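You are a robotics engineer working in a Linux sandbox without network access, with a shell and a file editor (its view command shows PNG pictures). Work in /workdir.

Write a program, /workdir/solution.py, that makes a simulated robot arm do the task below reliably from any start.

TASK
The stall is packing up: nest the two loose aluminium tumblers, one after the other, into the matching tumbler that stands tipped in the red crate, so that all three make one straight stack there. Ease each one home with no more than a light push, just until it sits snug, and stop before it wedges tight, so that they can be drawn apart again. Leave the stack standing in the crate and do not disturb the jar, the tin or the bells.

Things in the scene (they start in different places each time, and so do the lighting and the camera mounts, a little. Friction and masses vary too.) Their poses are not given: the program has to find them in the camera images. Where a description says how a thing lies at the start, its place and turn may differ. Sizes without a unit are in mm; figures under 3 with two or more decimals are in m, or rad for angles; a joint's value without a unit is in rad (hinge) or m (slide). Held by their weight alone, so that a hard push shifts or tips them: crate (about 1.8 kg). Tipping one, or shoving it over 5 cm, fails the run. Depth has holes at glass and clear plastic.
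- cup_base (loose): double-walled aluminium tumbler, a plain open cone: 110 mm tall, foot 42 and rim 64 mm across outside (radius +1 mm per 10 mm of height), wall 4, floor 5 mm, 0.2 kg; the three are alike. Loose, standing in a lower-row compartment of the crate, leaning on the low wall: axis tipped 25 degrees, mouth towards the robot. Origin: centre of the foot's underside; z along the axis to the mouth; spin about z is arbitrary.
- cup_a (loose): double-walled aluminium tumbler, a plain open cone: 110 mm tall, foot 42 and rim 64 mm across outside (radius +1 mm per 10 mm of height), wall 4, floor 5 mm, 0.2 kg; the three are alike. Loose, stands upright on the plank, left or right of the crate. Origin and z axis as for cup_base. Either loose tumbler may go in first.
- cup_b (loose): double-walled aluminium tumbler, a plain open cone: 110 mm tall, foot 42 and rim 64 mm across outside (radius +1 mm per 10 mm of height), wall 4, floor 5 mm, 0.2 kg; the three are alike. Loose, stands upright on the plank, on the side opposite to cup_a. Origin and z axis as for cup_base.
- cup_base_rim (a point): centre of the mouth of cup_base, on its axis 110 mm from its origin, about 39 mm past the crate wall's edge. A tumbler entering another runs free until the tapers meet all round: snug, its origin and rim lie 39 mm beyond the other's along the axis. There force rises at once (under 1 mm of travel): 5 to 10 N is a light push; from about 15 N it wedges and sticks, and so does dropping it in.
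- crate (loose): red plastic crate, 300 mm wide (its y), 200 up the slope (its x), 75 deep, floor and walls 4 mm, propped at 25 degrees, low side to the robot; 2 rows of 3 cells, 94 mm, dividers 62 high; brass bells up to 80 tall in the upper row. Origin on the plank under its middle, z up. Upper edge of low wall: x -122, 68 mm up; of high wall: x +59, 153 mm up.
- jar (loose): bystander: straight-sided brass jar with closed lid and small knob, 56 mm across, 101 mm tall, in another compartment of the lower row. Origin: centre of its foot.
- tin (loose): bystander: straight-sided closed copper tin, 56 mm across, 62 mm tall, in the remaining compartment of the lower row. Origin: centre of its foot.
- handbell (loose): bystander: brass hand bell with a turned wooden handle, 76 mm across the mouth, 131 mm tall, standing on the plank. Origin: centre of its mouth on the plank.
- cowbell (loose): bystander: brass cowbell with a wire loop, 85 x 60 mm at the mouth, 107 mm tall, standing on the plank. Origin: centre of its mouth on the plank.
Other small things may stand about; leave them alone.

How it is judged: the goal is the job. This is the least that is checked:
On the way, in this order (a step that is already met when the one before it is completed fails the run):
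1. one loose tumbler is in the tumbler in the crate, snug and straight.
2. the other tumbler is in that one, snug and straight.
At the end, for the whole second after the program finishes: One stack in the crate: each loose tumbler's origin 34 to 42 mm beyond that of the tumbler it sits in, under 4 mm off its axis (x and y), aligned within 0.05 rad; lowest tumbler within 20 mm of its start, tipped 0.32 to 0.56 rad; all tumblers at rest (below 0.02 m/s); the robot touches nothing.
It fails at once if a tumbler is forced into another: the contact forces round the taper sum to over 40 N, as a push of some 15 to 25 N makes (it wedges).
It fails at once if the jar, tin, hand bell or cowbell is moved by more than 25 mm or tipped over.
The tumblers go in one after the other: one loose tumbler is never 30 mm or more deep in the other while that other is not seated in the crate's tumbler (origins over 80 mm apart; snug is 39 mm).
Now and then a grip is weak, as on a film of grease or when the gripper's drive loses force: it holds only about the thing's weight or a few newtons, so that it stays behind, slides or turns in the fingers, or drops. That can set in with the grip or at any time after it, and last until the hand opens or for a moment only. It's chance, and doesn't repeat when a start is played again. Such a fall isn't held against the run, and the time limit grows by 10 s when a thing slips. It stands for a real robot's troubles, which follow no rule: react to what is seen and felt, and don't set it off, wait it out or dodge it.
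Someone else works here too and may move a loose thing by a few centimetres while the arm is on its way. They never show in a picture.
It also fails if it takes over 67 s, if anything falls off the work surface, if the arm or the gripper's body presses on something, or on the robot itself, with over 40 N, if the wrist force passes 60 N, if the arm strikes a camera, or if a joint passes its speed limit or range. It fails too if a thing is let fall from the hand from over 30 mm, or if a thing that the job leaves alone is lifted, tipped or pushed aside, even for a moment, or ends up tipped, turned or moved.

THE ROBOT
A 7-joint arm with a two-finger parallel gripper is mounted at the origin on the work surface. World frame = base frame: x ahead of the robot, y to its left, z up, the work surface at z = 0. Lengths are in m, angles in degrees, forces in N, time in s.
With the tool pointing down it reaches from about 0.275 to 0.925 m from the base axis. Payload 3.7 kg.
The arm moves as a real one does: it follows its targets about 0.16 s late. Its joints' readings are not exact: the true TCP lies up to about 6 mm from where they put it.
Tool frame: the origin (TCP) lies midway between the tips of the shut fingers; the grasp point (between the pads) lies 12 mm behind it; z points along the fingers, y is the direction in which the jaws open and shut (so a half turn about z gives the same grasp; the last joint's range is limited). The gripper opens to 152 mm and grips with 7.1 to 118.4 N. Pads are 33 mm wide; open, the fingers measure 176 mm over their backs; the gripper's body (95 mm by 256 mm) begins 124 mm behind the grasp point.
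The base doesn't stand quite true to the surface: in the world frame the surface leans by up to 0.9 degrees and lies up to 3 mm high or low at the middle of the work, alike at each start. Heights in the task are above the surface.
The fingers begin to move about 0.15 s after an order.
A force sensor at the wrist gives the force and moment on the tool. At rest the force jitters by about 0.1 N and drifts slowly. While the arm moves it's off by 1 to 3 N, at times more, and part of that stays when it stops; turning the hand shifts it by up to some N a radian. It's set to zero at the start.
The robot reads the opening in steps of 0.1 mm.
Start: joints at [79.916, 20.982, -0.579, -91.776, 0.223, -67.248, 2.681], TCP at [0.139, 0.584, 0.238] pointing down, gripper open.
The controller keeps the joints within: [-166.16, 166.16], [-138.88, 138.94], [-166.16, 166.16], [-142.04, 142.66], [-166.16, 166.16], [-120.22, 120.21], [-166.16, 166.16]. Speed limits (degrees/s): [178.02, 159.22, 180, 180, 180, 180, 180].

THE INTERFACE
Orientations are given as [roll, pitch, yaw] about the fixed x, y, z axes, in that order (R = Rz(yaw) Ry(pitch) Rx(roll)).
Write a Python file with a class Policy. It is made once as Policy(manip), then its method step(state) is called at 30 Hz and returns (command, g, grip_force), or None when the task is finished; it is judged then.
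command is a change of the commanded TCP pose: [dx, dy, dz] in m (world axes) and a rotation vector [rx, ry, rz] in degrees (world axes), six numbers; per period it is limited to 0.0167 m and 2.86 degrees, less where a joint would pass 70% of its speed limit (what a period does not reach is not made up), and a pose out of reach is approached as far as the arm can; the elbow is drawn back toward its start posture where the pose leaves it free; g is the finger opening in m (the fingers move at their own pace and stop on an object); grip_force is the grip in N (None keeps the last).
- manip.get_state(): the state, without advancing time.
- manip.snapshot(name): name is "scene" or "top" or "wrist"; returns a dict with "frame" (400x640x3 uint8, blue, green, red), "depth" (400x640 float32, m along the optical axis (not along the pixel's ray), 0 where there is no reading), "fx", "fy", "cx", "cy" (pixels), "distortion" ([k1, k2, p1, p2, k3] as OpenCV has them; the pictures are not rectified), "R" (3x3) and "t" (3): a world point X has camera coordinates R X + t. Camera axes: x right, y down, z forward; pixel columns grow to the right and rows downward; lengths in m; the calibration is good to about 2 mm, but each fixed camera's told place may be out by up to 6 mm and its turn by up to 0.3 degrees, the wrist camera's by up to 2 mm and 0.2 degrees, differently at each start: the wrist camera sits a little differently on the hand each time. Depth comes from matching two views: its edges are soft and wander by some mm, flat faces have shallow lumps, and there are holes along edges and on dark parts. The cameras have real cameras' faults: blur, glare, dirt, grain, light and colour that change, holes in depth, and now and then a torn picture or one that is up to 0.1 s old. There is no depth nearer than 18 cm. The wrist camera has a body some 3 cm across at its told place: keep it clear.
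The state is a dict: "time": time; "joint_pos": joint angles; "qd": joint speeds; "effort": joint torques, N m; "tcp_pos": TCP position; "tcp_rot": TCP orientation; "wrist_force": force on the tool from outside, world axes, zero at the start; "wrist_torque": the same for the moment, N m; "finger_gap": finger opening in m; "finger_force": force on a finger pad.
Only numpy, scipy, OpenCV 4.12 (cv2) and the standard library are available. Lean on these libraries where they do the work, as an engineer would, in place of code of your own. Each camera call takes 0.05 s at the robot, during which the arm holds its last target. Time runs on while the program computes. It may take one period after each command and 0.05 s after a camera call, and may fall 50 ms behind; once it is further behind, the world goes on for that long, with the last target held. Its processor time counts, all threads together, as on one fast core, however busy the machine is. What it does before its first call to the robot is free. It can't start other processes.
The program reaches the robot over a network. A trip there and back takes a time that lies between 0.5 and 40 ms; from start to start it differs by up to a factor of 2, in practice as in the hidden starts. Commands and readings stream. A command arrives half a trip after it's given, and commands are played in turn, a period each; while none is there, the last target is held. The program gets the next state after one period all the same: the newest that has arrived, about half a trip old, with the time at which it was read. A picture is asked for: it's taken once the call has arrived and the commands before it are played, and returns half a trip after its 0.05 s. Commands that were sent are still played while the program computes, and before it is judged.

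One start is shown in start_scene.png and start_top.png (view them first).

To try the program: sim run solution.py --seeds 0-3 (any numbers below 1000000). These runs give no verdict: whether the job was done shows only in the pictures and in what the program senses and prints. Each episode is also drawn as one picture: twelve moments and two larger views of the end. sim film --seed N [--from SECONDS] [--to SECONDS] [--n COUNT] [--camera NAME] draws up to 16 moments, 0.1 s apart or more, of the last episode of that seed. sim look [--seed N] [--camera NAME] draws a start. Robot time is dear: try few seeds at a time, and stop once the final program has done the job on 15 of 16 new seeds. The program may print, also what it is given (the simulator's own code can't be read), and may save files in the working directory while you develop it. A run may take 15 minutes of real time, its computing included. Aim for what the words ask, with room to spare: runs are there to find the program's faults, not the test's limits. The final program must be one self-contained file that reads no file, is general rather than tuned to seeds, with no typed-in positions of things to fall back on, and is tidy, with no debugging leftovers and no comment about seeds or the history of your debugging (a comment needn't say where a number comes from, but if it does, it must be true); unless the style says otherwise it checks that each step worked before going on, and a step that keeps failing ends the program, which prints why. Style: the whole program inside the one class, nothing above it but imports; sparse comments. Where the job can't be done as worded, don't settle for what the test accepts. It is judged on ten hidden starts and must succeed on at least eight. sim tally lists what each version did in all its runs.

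View /workdir/start_scene.png

View /workdir/start_top.png

```bash
cd /workdir; ls -la; sim --help; sim run --help; sim look --help; sim film --help; nproc; python3 -c "import matplotlib; print(matplotlib.__version__)"; python3 -V
```

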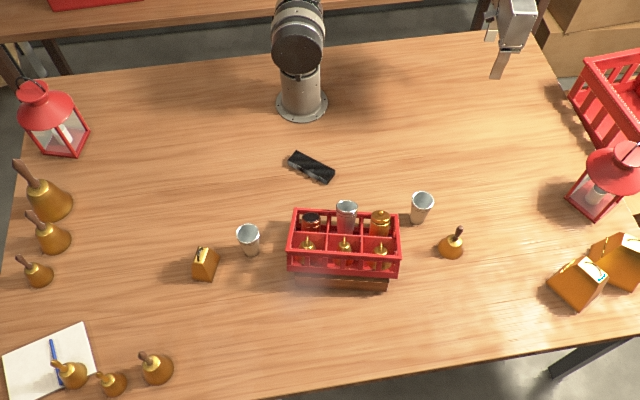

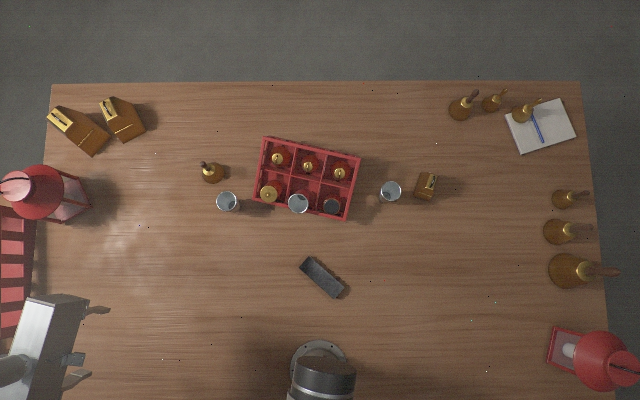

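```text
total 776
drwxr-xr-x  3 agent agent   4096 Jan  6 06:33 .
drwxr-xr-x 23 root  root    4096 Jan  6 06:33 ..
drwxr-xr-x  2 agent agent   4096 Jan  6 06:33 pics
-rw-r--r--  1 agent agent 370638 Jan  1  1970 start_scene.png
-rw-r--r--  1 agent agent 408529 Jan  1  1970 start_top.png
usage: sim [-h] {run,look,film,tally} ...

positional arguments:
  {run,look,film,tally}

options:
  -h, --help            show this help message and exit
usage: sim run [-h] [--seeds SEEDS] [--film] program

positional arguments:
  program

options:
  -h, --help     show this help message and exit
  --seeds SEEDS
  --film
usage: sim look [-h] [--seed SEED] [--camera CAMERA]

options:
  -h, --help       show this help message and exit
  --seed SEED
  --camera CAMERA
usage: sim film [-h] [--seed SEED] [--from START] [--to STOP] [--n N]
                [--camera CAMERA]

options:
  -h, --help       show this help message and exit
  --seed SEED
  --from START
  --to STOP
  --n N
  --camera CAMERA
4
Python 3.13.15
Traceback (most recent call last):
  File "<string>", line 1, in <module>
    import matplotlib; print(matplotlib.__version__)
    ^^^^^^^^^^^^^^^^^
ModuleNotFoundError: No module named 'matplotlib'
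```

```bash
cd /workdir; for s in 1 2 3; do sim look --seed $s; done; sim look --seed 1 --camera wrist; ls pics
mkdir -p data; cat > cap.py <<'E'
import numpy as np, pickle, time, os
class Policy:
    def __init__(s, m):
        s.m=m
    def step(s, st):
        d={n:s.m.snapshot(n) for n in ('scene','top','wrist')}
        d['st']=st
        k=0
        while os.path.exists(f'/workdir/data/s{k}.pkl'): k+=1
        pickle.dump(d,open(f'/workdir/data/s{k}.pkl','wb'))
        print(k,st)
        for n in ('scene','top','wrist'):
            print(n,{a:b for a,b in d[n].items() if a not in('frame','depth')}, -d[n]['R'].T@d[n]['t'])
        return None
E
sim run cap.py --seeds 0
```

```text
picture: /workdir/pics/look_1.png
picture: /workdir/pics/look_2.png
picture: /workdir/pics/look_3.png
picture: /workdir/pics/look_4.png
look_1.png
look_2.png
look_3.png
look_4.png
seed 0: ran (1.56 s)
  peaks (forces smoothed over 0.04 s; joint_speed as a share of its limit): {'wrist_N': 0.03, 'joint_speed': 0.0}
  printed:
    0 {'time': 0.0, 'joint_pos': array([ 79.91579187,  21.01859338,  -0.57251714, -91.82103392,
             0.23095134, -67.24982184,   2.68238955]), 'qd': array([-0.08163695, -0.03181594, -0.08513905, -0.0164169 ,  0.04615702,
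            0.11286771, -0.00687955]), 'effort': array([-8.42010066e-02, -6.55175541e+01, -2.31441479e+00,  2.14992613e+01,
           -1.14906088e+00,  4.35594586e-02,  1.17776956e-02]), 'tcp_pos': array([0.13879709, 0.58319305, 0.23776638]), 'tcp_rot': array([-1.79996639e+02,  8.85910468e-02,  7.66093435e+01]), 'wrist_force': array([0., 0., 0.]), 'wrist_torque': array([-0.00181094, -0.00117138, -0.00272394]), 'finger_force': 0.0, 'finger_gap': 0.152437}
    scene {'fx': 507.00000000000006, 'fy': 507.00000000000006, 'cx': 324.61111111111114, 'cy': 216.16666666666666, 'distortion': array([-0.0055,  0.    ,  0.    ,  0.    ,  0.    ]), 'R': array([[ 0.1590224 ,  0.9872704 , -0.00300507],
           [ 0.84846286, -0.13821933, -0.51088766],
           [-0.50479962,  0.07869289, -0.85964223]]), 't': array([-0.06918588, -0.39503516,  1.82155126])} [ 1.26569315 -0.12963945  1.3638559 ]
    top {'fx': 385.92777777777775, 'fy': 385.7611111111111, 'cx': 319.6722222222222, 'cy': 204.13333333333333, 'distortion': array([-7.390e-03, -5.318e-02, -5.800e-04,  2.000e-05,  3.621e-02]), 'R': array([[ 0.01091681, -0.99989668,  0.00935135],
           [-0.98440777, -0.0123887 , -0.17546468],
           [ 0.1755624 , -0.00729003, -0.98444131]]), 't': array([-0.01790928,  0.53498251,  1.2009908 ])} [ 0.31598762 -0.00252444  1.27634297]
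    wrist {'fx': 268.5133333333333, 'fy': 268.5133333333333, 'cx': 319.5, 'cy': 199.5, 'distortion': array([0., 0., 0., 0., 0.]), 'R': array([[ 9.72929862e-01, -2.31098819e-01, -9.05593734e-04],
           [-2.25327214e-01, -9.49487168e-01,  2.18407334e-01],
           [-5.13335267e-02, -2.12290962e-01, -9.75857273e-01]]), 't': array([0.02148896, 0.55685873, 0.61685421])} [0.13623348 0.66464887 0.48035909]
1 run
```

```bash
cd /workdir; sim run cap.py --seeds 1-11 | grep -v '^  ' ; ls data pics; python3 -c "
import pickle,cv2,numpy as np
ims=[]
for k in range(12):
    d=pickle.load(open(f'data/s{k}.pkl','rb'))
    ims.append(cv2.resize(d['top']['frame'][90:310,150:490],None,fx=1.5,fy=1.5))
cv2.imwrite('m.png',np.vstack([np.hstack(ims[i:i+3]) for i in range(0,12,3)]))
"
```

View /workdir/m.png

View /workdir/pics/look_4.png

View /workdir/pics/look_1.png

```text
seed 1: ran (1.51 s)
seed 2: ran (1.54 s)
seed 3: ran (1.52 s)
seed 4: ran (1.52 s)
seed 5: ran (1.54 s)
seed 6: ran (1.54 s)
seed 7: ran (1.52 s)
seed 8: ran (1.52 s)
seed 9: ran (1.52 s)
seed 10: ran (1.52 s)
seed 11: ran (1.52 s)
11 run
data:
s0.pkl
s1.pkl
s10.pkl
s11.pkl
s2.pkl
s3.pkl
s4.pkl
s5.pkl
s6.pkl
s7.pkl
s8.pkl
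s9.pkl

pics:
look_1.png
look_2.png
look_3.png
look_4.png
```

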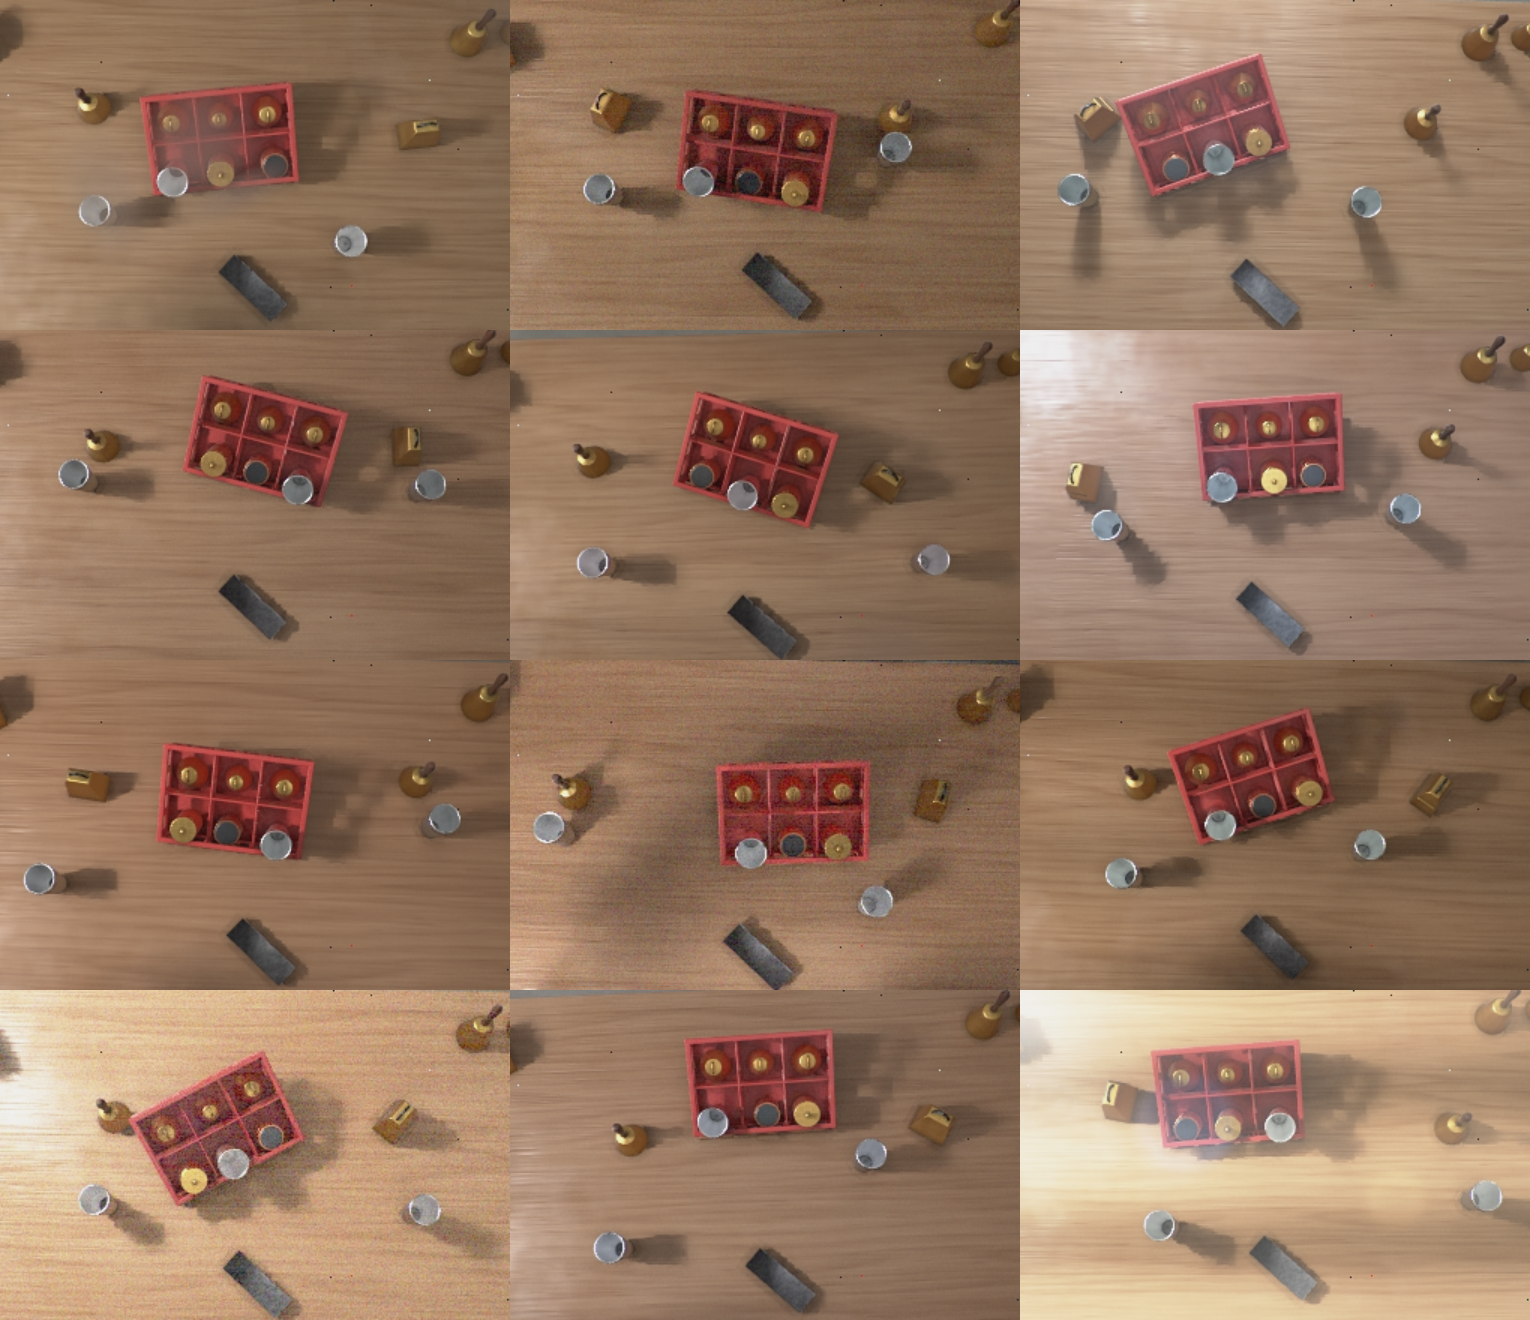

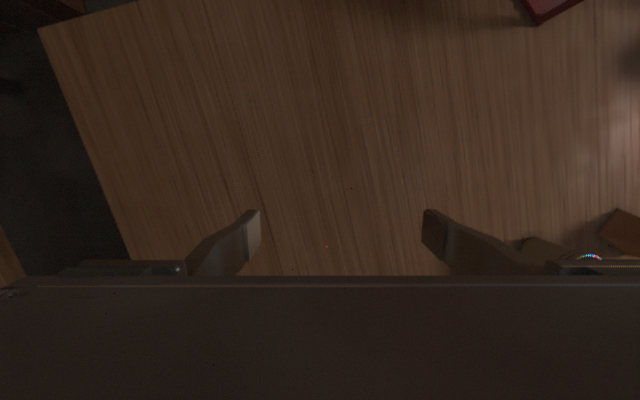

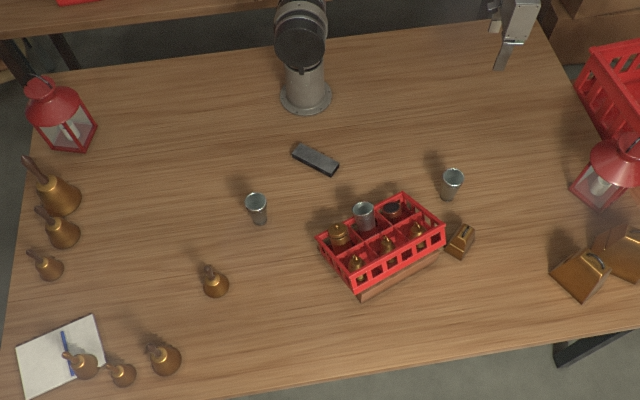

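```bash
cd /workdir; cat > util.py <<'E'
import pickle,cv2,numpy as np
from scipy.spatial.transform import Rotation as Ro
def cloud(s):
    K=np.array([[s['fx'],0,s['cx']],[0,s['fy'],s['cy']],[0,0,1]])
    u,v=np.meshgrid(np.arange(640.),np.arange(400.))
    n=cv2.undistortPoints(np.stack([u,v],-1).reshape(-1,1,2),K,s['distortion']).reshape(400,640,2)
    P=np.dstack([n,np.ones((400,640))])*s['depth'][...,None]
    return (P-s['t'])@s['R']
def hm(s,lo=-.01,hi=.17):
    z=cloud(s)[...,2]
    im=cv2.applyColorMap(np.clip((z-lo)/(hi-lo)*255,0,255).astype(np.uint8),cv2.COLORMAP_TURBO)
    im[s['depth']==0]=0
    return im
E
python3 -c "
from util import *
ims=[]
for k in (0,1,8):
    d=pickle.load(open(f'data/s{k}.pkl','rb'))
    ims.append(np.hstack([cv2.resize(hm(d['top'])[110:290,170:470],None,fx=3,fy=3,interpolation=0),cv2.resize(hm(d['scene'])[140:320,190:490],None,fx=3,fy=3,interpolation=0)]))
cv2.imwrite('m.png',np.vstack(ims))
for k in range(12):
    d=pickle.load(open(f'data/s{k}.pkl','rb'));st=d['st'];w=d['wrist']
    R=Ro.from_euler('xyz',st['tcp_rot'],degrees=True).as_matrix()
    print((R.T@(-w['R'].T@w['t']-st['tcp_pos'])).round(4), Ro.from_matrix(R.T@w['R'].T).as_euler('xyz',degrees=True).round(2))
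print((R.T@w['R'].T).round(3))
"
```

View /workdir/m.png

```text
[ 0.0783 -0.0214 -0.2427] [-1.253e+01 -5.000e-02  8.997e+01]
[ 0.0783 -0.0214 -0.2427] [-1.253e+01 -5.000e-02  8.997e+01]
[ 0.0783 -0.0214 -0.2427] [-1.253e+01 -5.000e-02  8.997e+01]
[ 0.0783 -0.0214 -0.2427] [-1.253e+01 -5.000e-02  8.997e+01]
[ 0.0783 -0.0214 -0.2427] [-1.253e+01 -5.000e-02  8.997e+01]
[ 0.0783 -0.0214 -0.2427] [-1.253e+01 -5.000e-02  8.997e+01]
[ 0.0783 -0.0214 -0.2427] [-1.253e+01 -5.000e-02  8.997e+01]
[ 0.0783 -0.0214 -0.2427] [-1.253e+01 -5.000e-02  8.997e+01]
[ 0.0783 -0.0214 -0.2427] [-1.253e+01 -5.000e-02  8.997e+01]
[ 0.0783 -0.0214 -0.2427] [-1.253e+01 -5.000e-02  8.997e+01]
[ 0.0783 -0.0214 -0.2427] [-1.253e+01 -5.000e-02  8.997e+01]
[ 0.0783 -0.0214 -0.2427] [-1.253e+01 -5.000e-02  8.997e+01]
[[ 0.    -0.976 -0.217]
 [ 1.     0.001 -0.001]
 [ 0.001 -0.217  0.976]]
```

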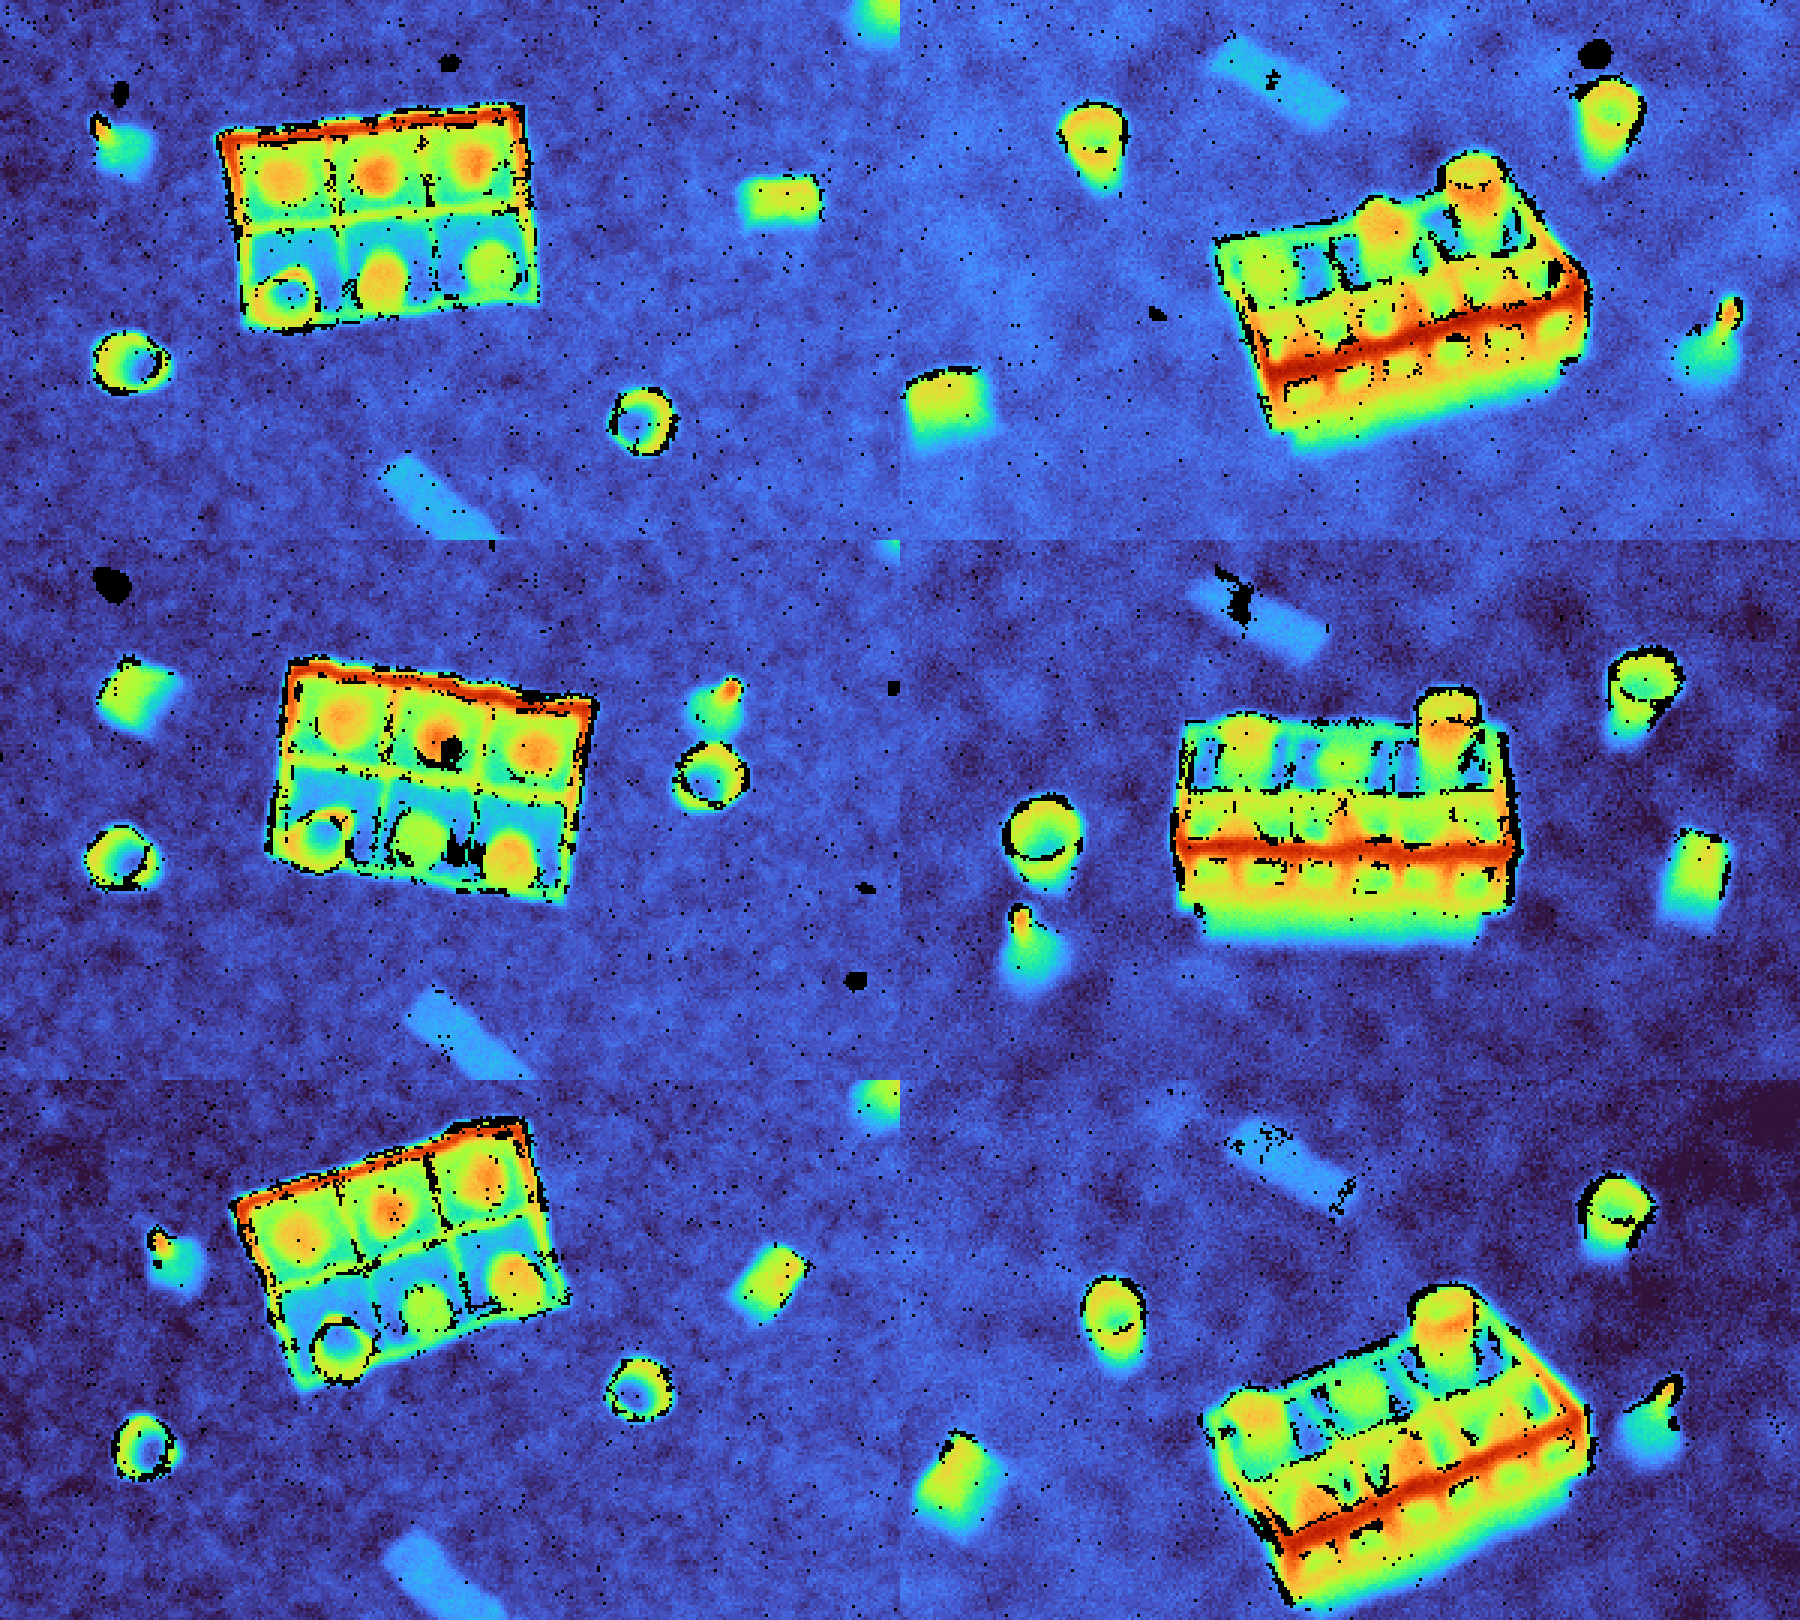

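```bash
cd /workdir; cat > t1.py <<'E'
from util import *
import time
ims=[]
for k in range(12):
    d=pickle.load(open(f'data/s{k}.pkl','rb'));s=d['top']
    P=cloud(s);ok=s['depth']>0
    m=ok&(P[...,0]>.2)&(P[...,0]<.85)&(abs(P[...,1])<.55)
    Q=P[m][::7];A=np.c_[Q[:,:2],np.ones(len(Q))];c=np.array([0,0,np.median(Q[:,2])])
    for tol in(.02,.01,.006):
        i=abs(Q[:,2]-A@c)<tol;c=np.linalg.lstsq(A[i],Q[i,2],rcond=None)[0]
    print(k,np.degrees(c[:2]).round(2),(c@[.55,0,1]).round(4))
    h=P[...,2]-P[...,0]*c[0]-P[...,1]*c[1]-c[2]
    f=cv2.GaussianBlur(s['frame'],(3,3),0).astype(float)+1
    red=(f[...,2]-f[...,1])/(f[...,2]+f[...,1])-(f[...,1]-f[...,0])/(f[...,1]+f[...,0])
    grey=(f[...,2]-f[...,0])/(f[...,2]+f[...,0])
    a=np.clip(red*600+60,0,255);b=np.clip(200-grey*500,0,255)
    ims.append(np.hstack([a[100:290,160:480],b[100:290,160:480]]))
cv2.imwrite('m.png',np.vstack([np.hstack(ims[i:i+2]) for i in range(0,12,2)]).astype(np.uint8))
E
python3 t1.py
```

View /workdir/m.png

```text
0 [-0.16 -0.53] 0.0056
1 [-0.06 -0.45] 0.004
2 [-0.05 -0.23] -0.0029
3 [-0.23 -0.75] 0.0031
4 [-0.08 -0.41] -0.0021
5 [-0.12 -0.52] -0.0074
6 [ 0.16 -0.52] 0.0
7 [-0.01 -0.67] -0.0024
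8 [-0.1  -0.56] 0.0021
9 [-0.05 -0.56] 0.0082
10 [-0.22 -0.29] -0.0077
11 [-0.21 -0.53] 0.0046
```

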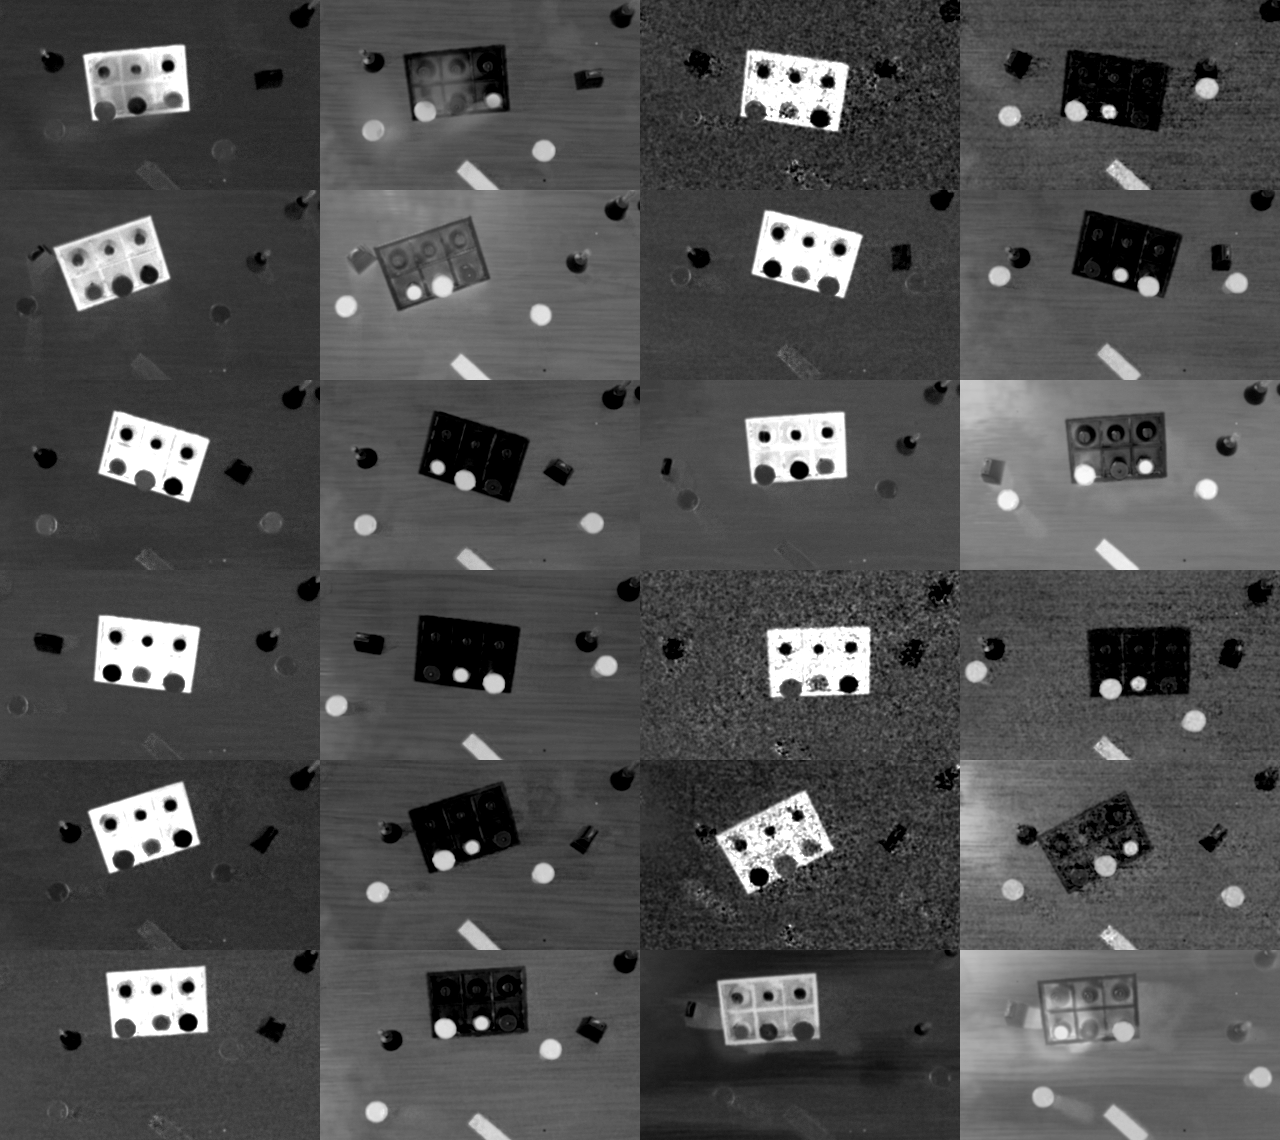

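```bash
cd /workdir; cat > exp1.py <<'E'
import numpy as np, cv2, pickle, os
from scipy.spatial.transform import Rotation as Rot
from scipy import ndimage
class Policy:
    DT=1/30
    def __init__(s,m):
        s.m=m; s.rays={}; s.job=s.run(); s.g=0.11; s.f=30; s.log=[]; s.tr=[]
    def step(s,st):
        s.st=st; s.p=np.array(st['tcp_pos']); s.R=Rot.from_euler('xyz',st['tcp_rot'],degrees=True).as_matrix()
        s.tr.append(st)
        try: c=next(s.job)
        except StopIteration:
            k=0
            while os.path.exists(f'/workdir/data/e{k}.pkl'): k+=1
            pickle.dump((s.log,s.tr),open(f'/workdir/data/e{k}.pkl','wb'));return None
        return (np.zeros(6) if c is None else c),s.g,s.f
    def snap(s,n,tag=''):
        v=s.m.snapshot(n); s.log.append((tag,n,dict(v),s.st))
        if n not in s.rays:
            K=np.array([[v['fx'],0,v['cx']],[0,v['fy'],v['cy']],[0,0,1]])
            uv=np.stack(np.meshgrid(np.arange(640.),np.arange(400.)),-1)
            s.rays[n]=np.dstack([cv2.undistortPoints(uv.reshape(-1,1,2),K,v['distortion']).reshape(400,640,2),np.ones((400,640))])
        v['ray']=s.rays[n]@v['R']; v['eye']=-v['R'].T@v['t']; v['P']=v['eye']+v['ray']*v['depth'][...,None]
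        return v
    def go(s,p,R,v=.35,w=60):
        p0,R0=s.cp,s.cR; rv=Rot.from_matrix(R@R0.T).as_rotvec(degrees=True)
        d=np.linalg.norm(p-p0);T=max(1.5*d/v,1.5*np.linalg.norm(rv)/w,np.sqrt(6*d/1.5),.1);n=int(np.ceil(T*30));u=np.arange(n+1)/n;u=u*u*(3-2*u)
        for du in np.diff(u): yield np.r_[(p-p0)*du,rv*du]
        s.cp,s.cR=p.copy(),R
    def wait(s,t):
        for _ in range(round(t*30)): yield
    def frame(s,z,x):
        x=x-z*(x@z);x/=np.linalg.norm(x);return np.c_[x,np.cross(z,x),z]
    def rep(s,t): print(t,round(s.st['time'],2),'err',((s.p-s.cp)*1e3).round(2),Rot.from_matrix(s.R@s.cR.T).as_rotvec(degrees=True).round(2),'F',s.st['wrist_force'].round(2),s.st['wrist_torque'].round(3),s.st['finger_gap'],round(s.st['finger_force'],1),s.st['joint_pos'].round(0))
    def run(s):
        s.cp,s.cR=s.p,s.R
        v=s.snap('top');P=v['P'];h=P[...,2]
        area=(v['depth']>0)&(P[...,0]>.25)&(P[...,0]<.85)&(abs(P[...,1])<.55)
        h=h-np.median(h[area])
        b,g,r=cv2.split(cv2.GaussianBlur(v['frame'].astype(np.float32),(0,0),1.2)+1)
        red=(r-g)/(r+g)-(g-b)/(g+b);grey=-(r-b)/(r+b)
        m=area&(red>.08)&(h>.03)
        L,n=ndimage.label(ndimage.binary_closing(m,iterations=2));m&=L==np.argmax(np.bincount(L.ravel())[1:])+1
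        c,wh,an=cv2.minAreaRect(P[m][:,:2].astype(np.float32));an=np.radians((an+45)%90-45);print(c,wh,np.degrees(an))
        fw=np.array([np.cos(an),np.sin(an),0]);ax=np.array([0,0,np.cos(.4363)])-fw*np.sin(.4363)
        k=np.hypot(*np.mgrid[-15:16,-15:16]);K=(k<9.5)/(k<9.5).sum()-((k>11)&(k<15))/((k>11)&(k<15)).sum()
        sc=cv2.filter2D(grey,-1,K)*(ndimage.maximum_filter(h*area,15)>.085)
        cups=[]
        for y,x in np.argwhere((sc==ndimage.maximum_filter(sc,15))&(sc>.04)):
            w=h[y-8:y+9,x-8:x+9][area[y-8:y+9,x-8:x+9]]
            if len(w)>50 and np.percentile(w,10)<.06 and np.percentile(w,90)>.08:
                cups.append((sc[y,x],v['eye']+v['ray'][y,x]*(.112-v['eye'][2])/v['ray'][y,x,2]))
        cups=[q for _,q in sorted(cups,key=lambda a:-a[0])][:3];cups.sort(key=lambda q:-q[1]);print(cups)
        cup,base=cups[0],cups[1]
        s.log.append(('est',cup,base,ax))
        Rd=s.frame(np.array([0,0,-1.]),fw)
        yield from s.go(cup+[0,0,.06],Rd)
        for i in range(6):
            s.rep('arr');yield from s.wait(.1)
        s.snap('wrist','cup');s.snap('wrist','cup')
        yield from s.go(cup+[0,0,-.027],Rd);yield from s.wait(.3);s.snap('wrist','pre');s.g=.04
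        for i in range(8):
            yield from s.wait(.1);s.rep('close')
        s.snap('wrist','held0')
        yield from s.go(cup+[0,0,.14],Rd);yield from s.wait(.4);s.rep('lift');s.snap('wrist','held1')
        Ri=s.frame(-ax,fw)
        yield from s.go(base+ax*.13+Ri@[-.078,.021,0],Ri);yield from s.wait(.4);s.rep('look');s.snap('wrist','look');s.snap('wrist','look')
        yield from s.go(base+ax*.11+Ri@[-.05,0,0],Ri);yield from s.wait(.4);s.rep('look2');s.snap('wrist','look2')
        yield from s.go(base+ax*.10,Ri);yield from s.wait(.4);s.rep('hover');s.snap('wrist','hover');s.snap('scene','hover')
        yield from s.go(cup+[0,0,.14],Rd);yield from s.wait(.4);s.rep('lift');s.snap('wrist','held1')
        yield from s.go(cup+[0,0,-.025],Rd);yield from s.wait(.4);s.g=.11;yield from s.wait(.6)
        yield from s.go(cup+[0,0,.1],Rd)
        yield from s.go(base+ax*.05+Ri@[-.078,.021,0],Ri);yield from s.wait(.4);s.rep('near');s.snap('wrist','near')
        yield from s.go(base+ax*.05,Ri);yield from s.wait(.4);s.rep('near2');s.snap('wrist','near2')
E
sim run exp1.py --seeds 0-2; ls pics
```

```text
seed 0: ran (16.98 s)
  peaks (forces smoothed over 0.04 s; joint_speed as a share of its limit): {'wrist_N': 20.12, 'joint_speed': 0.52}
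  printed:
    (0.6122725605964661, 0.06189107894897461) (0.23290541768074036, 0.33570754528045654) 6.249663352966309
    [array([0.44000541, 0.31353891, 0.112     ]), array([0.50018927, 0.15849579, 0.112     ]), array([ 0.38587818, -0.20612248,  0.112     ])]
    arr 1.83 err [-13.64   4.09   4.96] [0.04 0.   2.22] F [ 5.95 -6.57 -0.43] [-0.344 -0.237 -0.066] 0.10994899999999999 0.0 [  54.   22.  -19. -102.    8.  -57.   24.]
    arr 1.93 err [-4.24 -1.54  3.24] [ 0.02 -0.12  0.49] F [ 7.47 -5.87  0.16] [-0.25  -0.301 -0.065] 0.10994899999999999 0.0 [  53.   22.  -19. -102.    8.  -57.   25.]
    arr 2.03 err [-0.21 -3.75  2.12] [ 0.03 -0.12 -0.35] F [ 6.87 -6.47 -0.27] [-0.326 -0.29  -0.064] 0.10994899999999999 0.0 [  52.   22.  -18. -102.    8.  -57.   25.]
    arr 2.13 err [-0.77 -1.02  1.12] [ 0.19  0.03 -0.44] F [ 5.31 -5.78 -0.3 ] [-0.225 -0.188 -0.056] 0.10994899999999999 0.0 [  52.   22.  -18. -102.    8.  -57.   25.]
    arr 2.23 err [-1.01  1.09  0.27] [ 0.18  0.07 -0.26] F [ 5.17 -5.23 -0.17] [-0.188 -0.174 -0.058] 0.10994899999999999 0.0 [  52.   22.  -17. -102.    8.  -57.   25.]
    arr 2.33 err [-0.26  1.6  -0.31] [ 0.06  0.04 -0.11] F [ 5.64 -5.13 -0.19] [-0.199 -0.182 -0.069] 0.10994899999999999 0.0 [  51.   22.  -17. -102.    8.  -57.   26.]
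    close 3.7 err [0.3  1.48 1.91] [ 0.18 -0.14 -0.  ] F [ 5.45 -5.76 -0.14] [-0.2   -0.181 -0.062] 0.10994899999999999 0.0 [  47.   27.  -11. -108.    7.  -46.   26.]
    close 3.8 err [-0.14  1.67  1.45] [ 0.2  -0.07 -0.11] F [ 5.78 -6.03 -0.12] [-0.234 -0.193 -0.067] 0.10915799999999999 0.0 [  47.   27.  -11. -108.    7.  -46.   26.]
    close 3.9 err [-0.58  1.74  0.87] [ 0.19 -0.01 -0.16] F [ 5.7  -6.19 -0.57] [-0.222 -0.191 -0.06 ] 0.09265999999999999 0.0 [  47.   27.  -11. -108.    7.  -46.   26.]
    close 4.0 err [-0.41  1.12  0.35] [ 0.08 -0.   -0.09] F [ 5.1  -5.44 -0.2 ] [-0.208 -0.188 -0.065] 0.070738 0.0 [  47.   27.  -11. -108.    7.  -46.   26.]
    close 4.1 err [-0.18  0.83  0.02] [ 0.01  0.01 -0.06] F [ 5.45 -5.1   9.39] [ 0.185 -0.093 -0.061] 0.062376 29.9 [  47.   27.  -10. -108.    7.  -46.   26.]
    close 4.2 err [ 0.3   0.86 -0.1 ] [-0.02 -0.   -0.05] F [ 4.8  -5.23 21.17] [ 0.261  0.138 -0.055] 0.062376 29.8 [  46.   27.  -10. -108.    6.  -46.   27.]
    close 4.3 err [-0.17  0.55 -1.  ] [-0.06  0.05 -0.06] F [ 5.87 -5.69  0.99] [-0.125 -0.183 -0.069] 0.062376 30.0 [  46.   27.  -10. -108.    6.  -46.   27.]
    close 4.4 err [-0.62  0.05 -1.68] [-0.14  0.11 -0.04] F [ 5.22 -5.73  1.2 ] [-0.17  -0.208 -0.069] 0.062263 30.0 [  46.   27.  -10. -108.    6.  -46.   27.]
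    lift 5.72 err [-0.71 -0.24 -1.11] [-0.08  0.03 -0.01] F [ 5.74 -5.96 -2.29] [-0.211 -0.203 -0.058] 0.062036999999999995 30.0 [ 45.  16.  -8. -97.   2. -67.  30.]
    look 7.14 err [2.67 1.04 3.79] [ 0.14 -0.31 -0.18] F [ 5.09 -5.49  1.66] [-0.261  0.977 -0.158] 0.062036999999999995 30.1 [  52.  -10.  -15. -141.  -31.  -30.   55.]
    look2 8.15 err [-0.76  0.48 -0.27] [-0.15 -0.    0.14] F [ 5.07 -5.76  1.06] [-0.269  0.953 -0.163] 0.062036999999999995 30.1 [  52.   -4.  -16. -138.  -30.  -27.   54.]
    hover 9.1 err [0.43 0.32 1.34] [ 0.13 -0.19 -0.04] F [ 4.77 -5.93  1.01] [-0.286  0.979 -0.158] 0.062036999999999995 30.1 [  49.    1.  -18. -132.  -23.  -26.   43.]
    lift 10.51 err [ 0.64 -0.65 -0.39] [-0.06 -0.09 -0.05] F [ 5.68 -5.73 -1.96] [-0.206 -0.193 -0.066] 0.062036999999999995 30.1 [ 44.  16.  -6. -98.   2. -67.  31.]
    near 14.5 err [2.67 2.78 3.29] [ 0.15 -0.21  0.13] F [ 5.36 -5.32  3.37] [-0.22   0.71  -0.145] 0.10994899999999999 0.0 [  68.    9.  -38. -141.  -28.   -9.   52.]
    near2 15.58 err [-1.3   0.43 -0.02] [-0.02  0.01  0.06] F [ 5.26 -6.27  2.9 ] [-0.25   0.706 -0.159] 0.10994899999999999 0.0 [  54.   10.  -27. -131.  -17.  -17.   37.]
seed 1: ran (18.42 s)
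  peaks (forces smoothed over 0.04 s; joint_speed as a share of its limit): {'wrist_N': 37.29, 'joint_speed': 0.57}
  printed:
    (0.6434183120727539, 0.13003963232040405) (0.23308874666690826, 0.3404402732849121) 22.60225486755371
    [array([0.48203964, 0.37854087, 0.112     ]), array([0.54880614, 0.09574516, 0.112     ]), array([ 0.46903592, -0.20102888,  0.112     ])]
    arr 1.82 err [-11.33   0.99   5.05] [ 0.02 -0.1   1.33] F [-2.9  -0.22  1.28] [-0.054 -0.077 -0.01 ] 0.10994899999999999 0.0 [ 51.  27. -13. -93.   7. -61.  12.]
    arr 1.93 err [-1.99 -3.6   3.14] [-0.04 -0.18  0.04] F [-1.92 -2.    0.45] [-0.151 -0.159 -0.01 ] 0.10994899999999999 0.0 [ 50.  28. -13. -93.   7. -61.  12.]
    arr 2.02 err [ 0.11 -3.27  1.75] [ 0.05 -0.07 -0.39] F [-3.7  -1.05 -0.34] [-0.065 -0.054 -0.004] 0.10994899999999999 0.0 [ 50.  28. -13. -92.   7. -61.  13.]
    arr 2.12 err [-1.25  0.17  0.82] [ 0.25  0.1  -0.36] F [-5.13  0.62 -0.15] [ 0.11   0.11  -0.022] 0.10994899999999999 0.0 [ 49.  28. -12. -92.   7. -61.  13.]
    arr 2.23 err [-1.09  1.43  0.19] [ 0.17  0.08 -0.16] F [-3.57 -0.23 -0.15] [-0.     0.028  0.003] 0.10994899999999999 0.0 [ 49.  28. -12. -92.   7. -61.  13.]
    arr 2.33 err [-0.34  1.77 -0.28] [ 0.08  0.03 -0.06] F [-4.23 -0.53 -0.07] [-0.006  0.019  0.   ] 0.10994899999999999 0.0 [ 49.  28. -11. -92.   6. -60.  13.]
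    close 3.64 err [0.31 1.45 2.06] [ 0.19 -0.13  0.  ] F [-3.56 -0.43 -0.5 ] [-0.014  0.028  0.004] 0.10994899999999999 0.0 [ 46.  32.  -7. -98.   5. -50.  14.]
    close 3.74 err [0.36 1.02 1.66] [ 0.13 -0.12 -0.  ] F [-3.72 -0.33 -0.3 ] [-0.029  0.019 -0.006] 0.10746299999999999 0.0 [ 46.  32.  -7. -98.   5. -50.  14.]
    close 3.84 err [0.25 0.78 1.15] [ 0.08 -0.1   0.  ] F [-4.16 -0.26 -0.44] [-0.023  0.031 -0.005] 0.089157 0.0 [ 46.  32.  -7. -98.   5. -50.  14.]
    close 3.94 err [0.17 0.5  0.64] [ 0.03 -0.07  0.01] F [-3.95 -1.15 -0.02] [-0.159 -0.039 -0.004] 0.067009 0.2 [ 46.  32.  -7. -98.   5. -50.  14.]
    close 4.04 err [0.3  0.49 0.38] [ 0.   -0.05  0.  ] F [-4.49 -0.04  9.02] [0.182 0.1   0.007] 0.062376 30.0 [ 46.  32.  -7. -98.   5. -50.  14.]
    close 4.14 err [0.67 0.58 0.27] [-0.02 -0.06  0.  ] F [-4.57 -0.02 17.05] [0.304 0.232 0.015] 0.062376 30.0 [ 46.  32.  -7. -98.   4. -50.  15.]
    close 4.24 err [1.03 0.66 0.16] [-0.03 -0.07  0.01] F [-5.04 -0.26 24.9 ] [0.385 0.365 0.006] 0.062376 30.0 [ 45.  32.  -6. -98.   4. -50.  15.]
    close 4.34 err [1.37 0.73 0.05] [-0.05 -0.07  0.01] F [-5.73 -0.57 31.98] [0.41  0.527 0.02 ] 0.062376 30.0 [ 45.  32.  -6. -98.   4. -50.  15.]
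    lift 5.64 err [-0.64 -0.22 -2.37] [-0.13  0.1  -0.01] F [-4.02 -0.52 -2.45] [-0.009  0.017 -0.007] 0.062376 30.0 [ 44.  22.  -4. -88.   2. -70.  17.]
    look 7.65 err [0.92 0.2  1.96] [-0.06 -0.13  0.11] F [-5.25 -1.46 -3.78] [-0.476  1.16  -0.01 ] 0.062376 30.0 [  25.   -2.  -25. -130.   17.  -30.  -36.]
    look2 8.62 err [-0.95  1.8  -0.33] [0.05 0.05 0.12] F [-5.35 -0.79 -4.12] [-0.479  1.128 -0.019] 0.062376 30.0 [  25.    1.  -20. -129.   17.  -27.  -31.]
    hover 9.56 err [ 0.37  0.14 -0.44] [-0.03  0.03 -0.03] F [-5.08 -0.98 -3.57] [-0.472  1.14  -0.015] 0.062376 30.0 [  23.    4.  -16. -124.   16.  -29.  -29.]
    lift 11.43 err [ 1.86 -2.45  2.33] [-0.02 -0.29 -0.14] F [-4.58 -0.88 -2.45] [ 0.009  0.057 -0.008] 0.062376 30.0 [ 41.  21.  -0. -89.  -0. -69.  18.]
    near 15.97 err [0.64 1.42 1.21] [-0.01 -0.05  0.22] F [-5.63 -0.91 -1.46] [-0.349  0.869 -0.005] 0.10994899999999999 0.0 [   5.    7.   -6. -134.   33.  -19.  -53.]
    near2 17.03 err [-0.54 -0.39  1.15] [ 0.12 -0.19 -0.18] F [-5.17 -1.36 -1.43] [-0.365  0.862 -0.028] 0.10994899999999999 0.0 [  14.    9.   -7. -126.   21.  -22.  -33.]
seed 2: ran (17.55 s)
  peaks (forces smoothed over 0.04 s; joint_speed as a share of its limit): {'wrist_N': 44.26, 'joint_speed': 0.49}
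  printed:
    (0.5794715881347656, 0.03677597641944885) (0.33359184861183167, 0.22988064587116241) -7.722473144531251
    [array([0.48162911, 0.34883101, 0.112     ]), array([0.49986758, 0.14887398, 0.112     ]), array([ 0.57005302, -0.25075567,  0.112     ])]
    arr 2.2 err [-8.67  2.94  3.81] [-0.02 -0.13  1.9 ] F [-1.79 -0.05 -0.96] [-0.008 -0.096 -0.041] 0.10994899999999999 0.0 [ 52.  27. -18. -94.   9. -60.  37.]
    arr 2.3 err [-1.52 -2.11  2.16] [-0.09 -0.15  0.29] F [-0.36 -2.13 -0.04] [-0.141 -0.153 -0.039] 0.10994899999999999 0.0 [ 51.  27. -18. -94.   9. -60.  38.]
    arr 2.4 err [-0.28 -1.46  1.05] [ 0.08 -0.01 -0.3 ] F [-1.95 -1.35  0.65] [-0.061 -0.076 -0.034] 0.10994899999999999 0.0 [ 51.  27. -17. -94.   9. -60.  39.]
    arr 2.5 err [-0.74  0.94 -0.15] [ 0.15  0.1  -0.28] F [-2.3  -0.98 -0.42] [ 0.011 -0.02  -0.027] 0.10994899999999999 0.0 [ 50.  27. -17. -94.   9. -60.  39.]
    arr 2.6 err [-0.06  1.76 -0.99] [ 0.02  0.07 -0.12] F [-2.13 -0.99 -0.01] [ 0.008 -0.014 -0.027] 0.10994899999999999 0.0 [ 50.  27. -16. -94.   8. -60.  39.]
    arr 2.7 err [ 0.81  2.16 -1.71] [-0.07  0.05 -0.04] F [-2.3  -1.34  0.25] [ 0.004 -0.028 -0.024] 0.10994899999999999 0.0 [ 50.  27. -15. -94.   8. -60.  40.]
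    close 4.04 err [-0.23  1.82  1.6 ] [ 0.2  -0.06 -0.08] F [-1.58 -1.24 -0.11] [ 0.005 -0.006 -0.025] 0.10994899999999999 0.0 [  46.   31.  -10. -100.    7.  -49.   41.]
    close 4.14 err [0.05 1.17 1.19] [ 0.1  -0.08 -0.05] F [-2.16 -1.24  0.24] [-0.015 -0.025 -0.025] 0.10915799999999999 0.0 [  46.   31.  -10. -100.    7.  -49.   41.]
    close 4.24 err [0.   0.75 0.58] [ 0.02 -0.05 -0.03] F [-2.09 -1.13  0.11] [-0.021 -0.023 -0.032] 0.09265999999999999 0.0 [  46.   31.  -10. -100.    7.  -49.   41.]
    close 4.34 err [-0.15  0.48 -0.13] [-0.04 -0.01 -0.02] F [-1.51 -0.98  0.08] [-0.018 -0.021 -0.022] 0.070738 0.0 [  45.   31.   -9. -100.    6.  -49.   41.]
    close 4.44 err [-0.    0.35 -0.53] [-0.09  0.01 -0.  ] F [-1.77 -0.81 11.92] [ 0.187  0.04  -0.016] 0.062376 30.0 [  45.   31.   -9. -100.    6.  -49.   41.]
    close 4.54 err [ 0.57  0.24 -0.66] [-0.14  0.    0.  ] F [-3.64 -1.4  25.86] [ 0.192  0.429 -0.017] 0.062376 30.0 [  45.   31.   -9. -100.    6.  -49.   41.]
    close 4.64 err [ 1.05  0.13 -0.8 ] [-0.18 -0.    0.  ] F [-5.01 -1.94 38.61] [-0.025  0.849 -0.023] 0.062376 30.0 [  45.   31.   -9. -100.    6.  -49.   42.]
    close 4.74 err [ 1.54 -0.06 -0.96] [-0.23 -0.01  0.  ] F [-6.36 -3.53 45.59] [-0.648  1.263 -0.048] 0.062376 30.0 [  45.   31.   -8. -100.    5.  -49.   42.]
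    lift 6.06 err [-0.79 -0.26 -2.23] [-0.16  0.1  -0.01] F [-2.36 -1.13 -1.58] [ 0.    -0.027 -0.025] 0.062376 30.0 [ 43.  21.  -6. -90.   2. -69.  45.]
    look 7.58 err [2.26 1.91 3.33] [ 0.14 -0.27 -0.1 ] F [-2.38 -0.95 -1.89] [ 0.162  1.182 -0.029] 0.062376 30.0 [  59.   -6.  -13. -139.  -37.  -37.   82.]
    look2 8.57 err [-0.14 -0.14 -0.1 ] [-0.19 -0.03  0.06] F [-2.17 -1.23 -2.28] [ 0.177  1.146 -0.038] 0.062376 30.0 [  57.   -0.  -15. -136.  -37.  -33.   79.]
    hover 9.52 err [-0.03  0.02  1.2 ] [ 0.04 -0.12 -0.05] F [-2.76 -1.02 -1.87] [ 0.157  1.15  -0.045] 0.062376 30.0 [  53.    3.  -17. -131.  -32.  -32.   69.]
    lift 10.98 err [ 1.13 -0.53 -0.1 ] [-0.03 -0.18 -0.1 ] F [-1.91 -1.02 -1.93] [ 0.01   0.007 -0.028] 0.062376 30.0 [ 41.  20.  -3. -91.   1. -69.  46.]
    near 15.07 err [2.32 2.03 2.85] [ 0.25 -0.22 -0.13] F [-2.73 -0.57  0.15] [ 0.131  0.906 -0.045] 0.10994899999999999 0.0 [  69.   10.  -33. -141.  -45.  -17.   88.]
    near2 16.15 err [-1.48  0.32 -0.17] [-0.07 -0.05  0.18] F [-2.63 -1.05 -0.35] [ 0.144  0.888 -0.038] 0.10994899999999999 0.0 [  57.   11.  -25. -131.  -31.  -22.   68.]
seed 0 drawn, picture: /workdir/pics/film_15_0.png
seed 1 drawn, picture: /workdir/pics/film_15_1.png
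seed 2 drawn, picture: /workdir/pics/film_15_2.png
3 run
film_15_0.png
film_15_1.png
film_15_2.png
look_1.png
look_2.png
look_3.png
look_4.png
```

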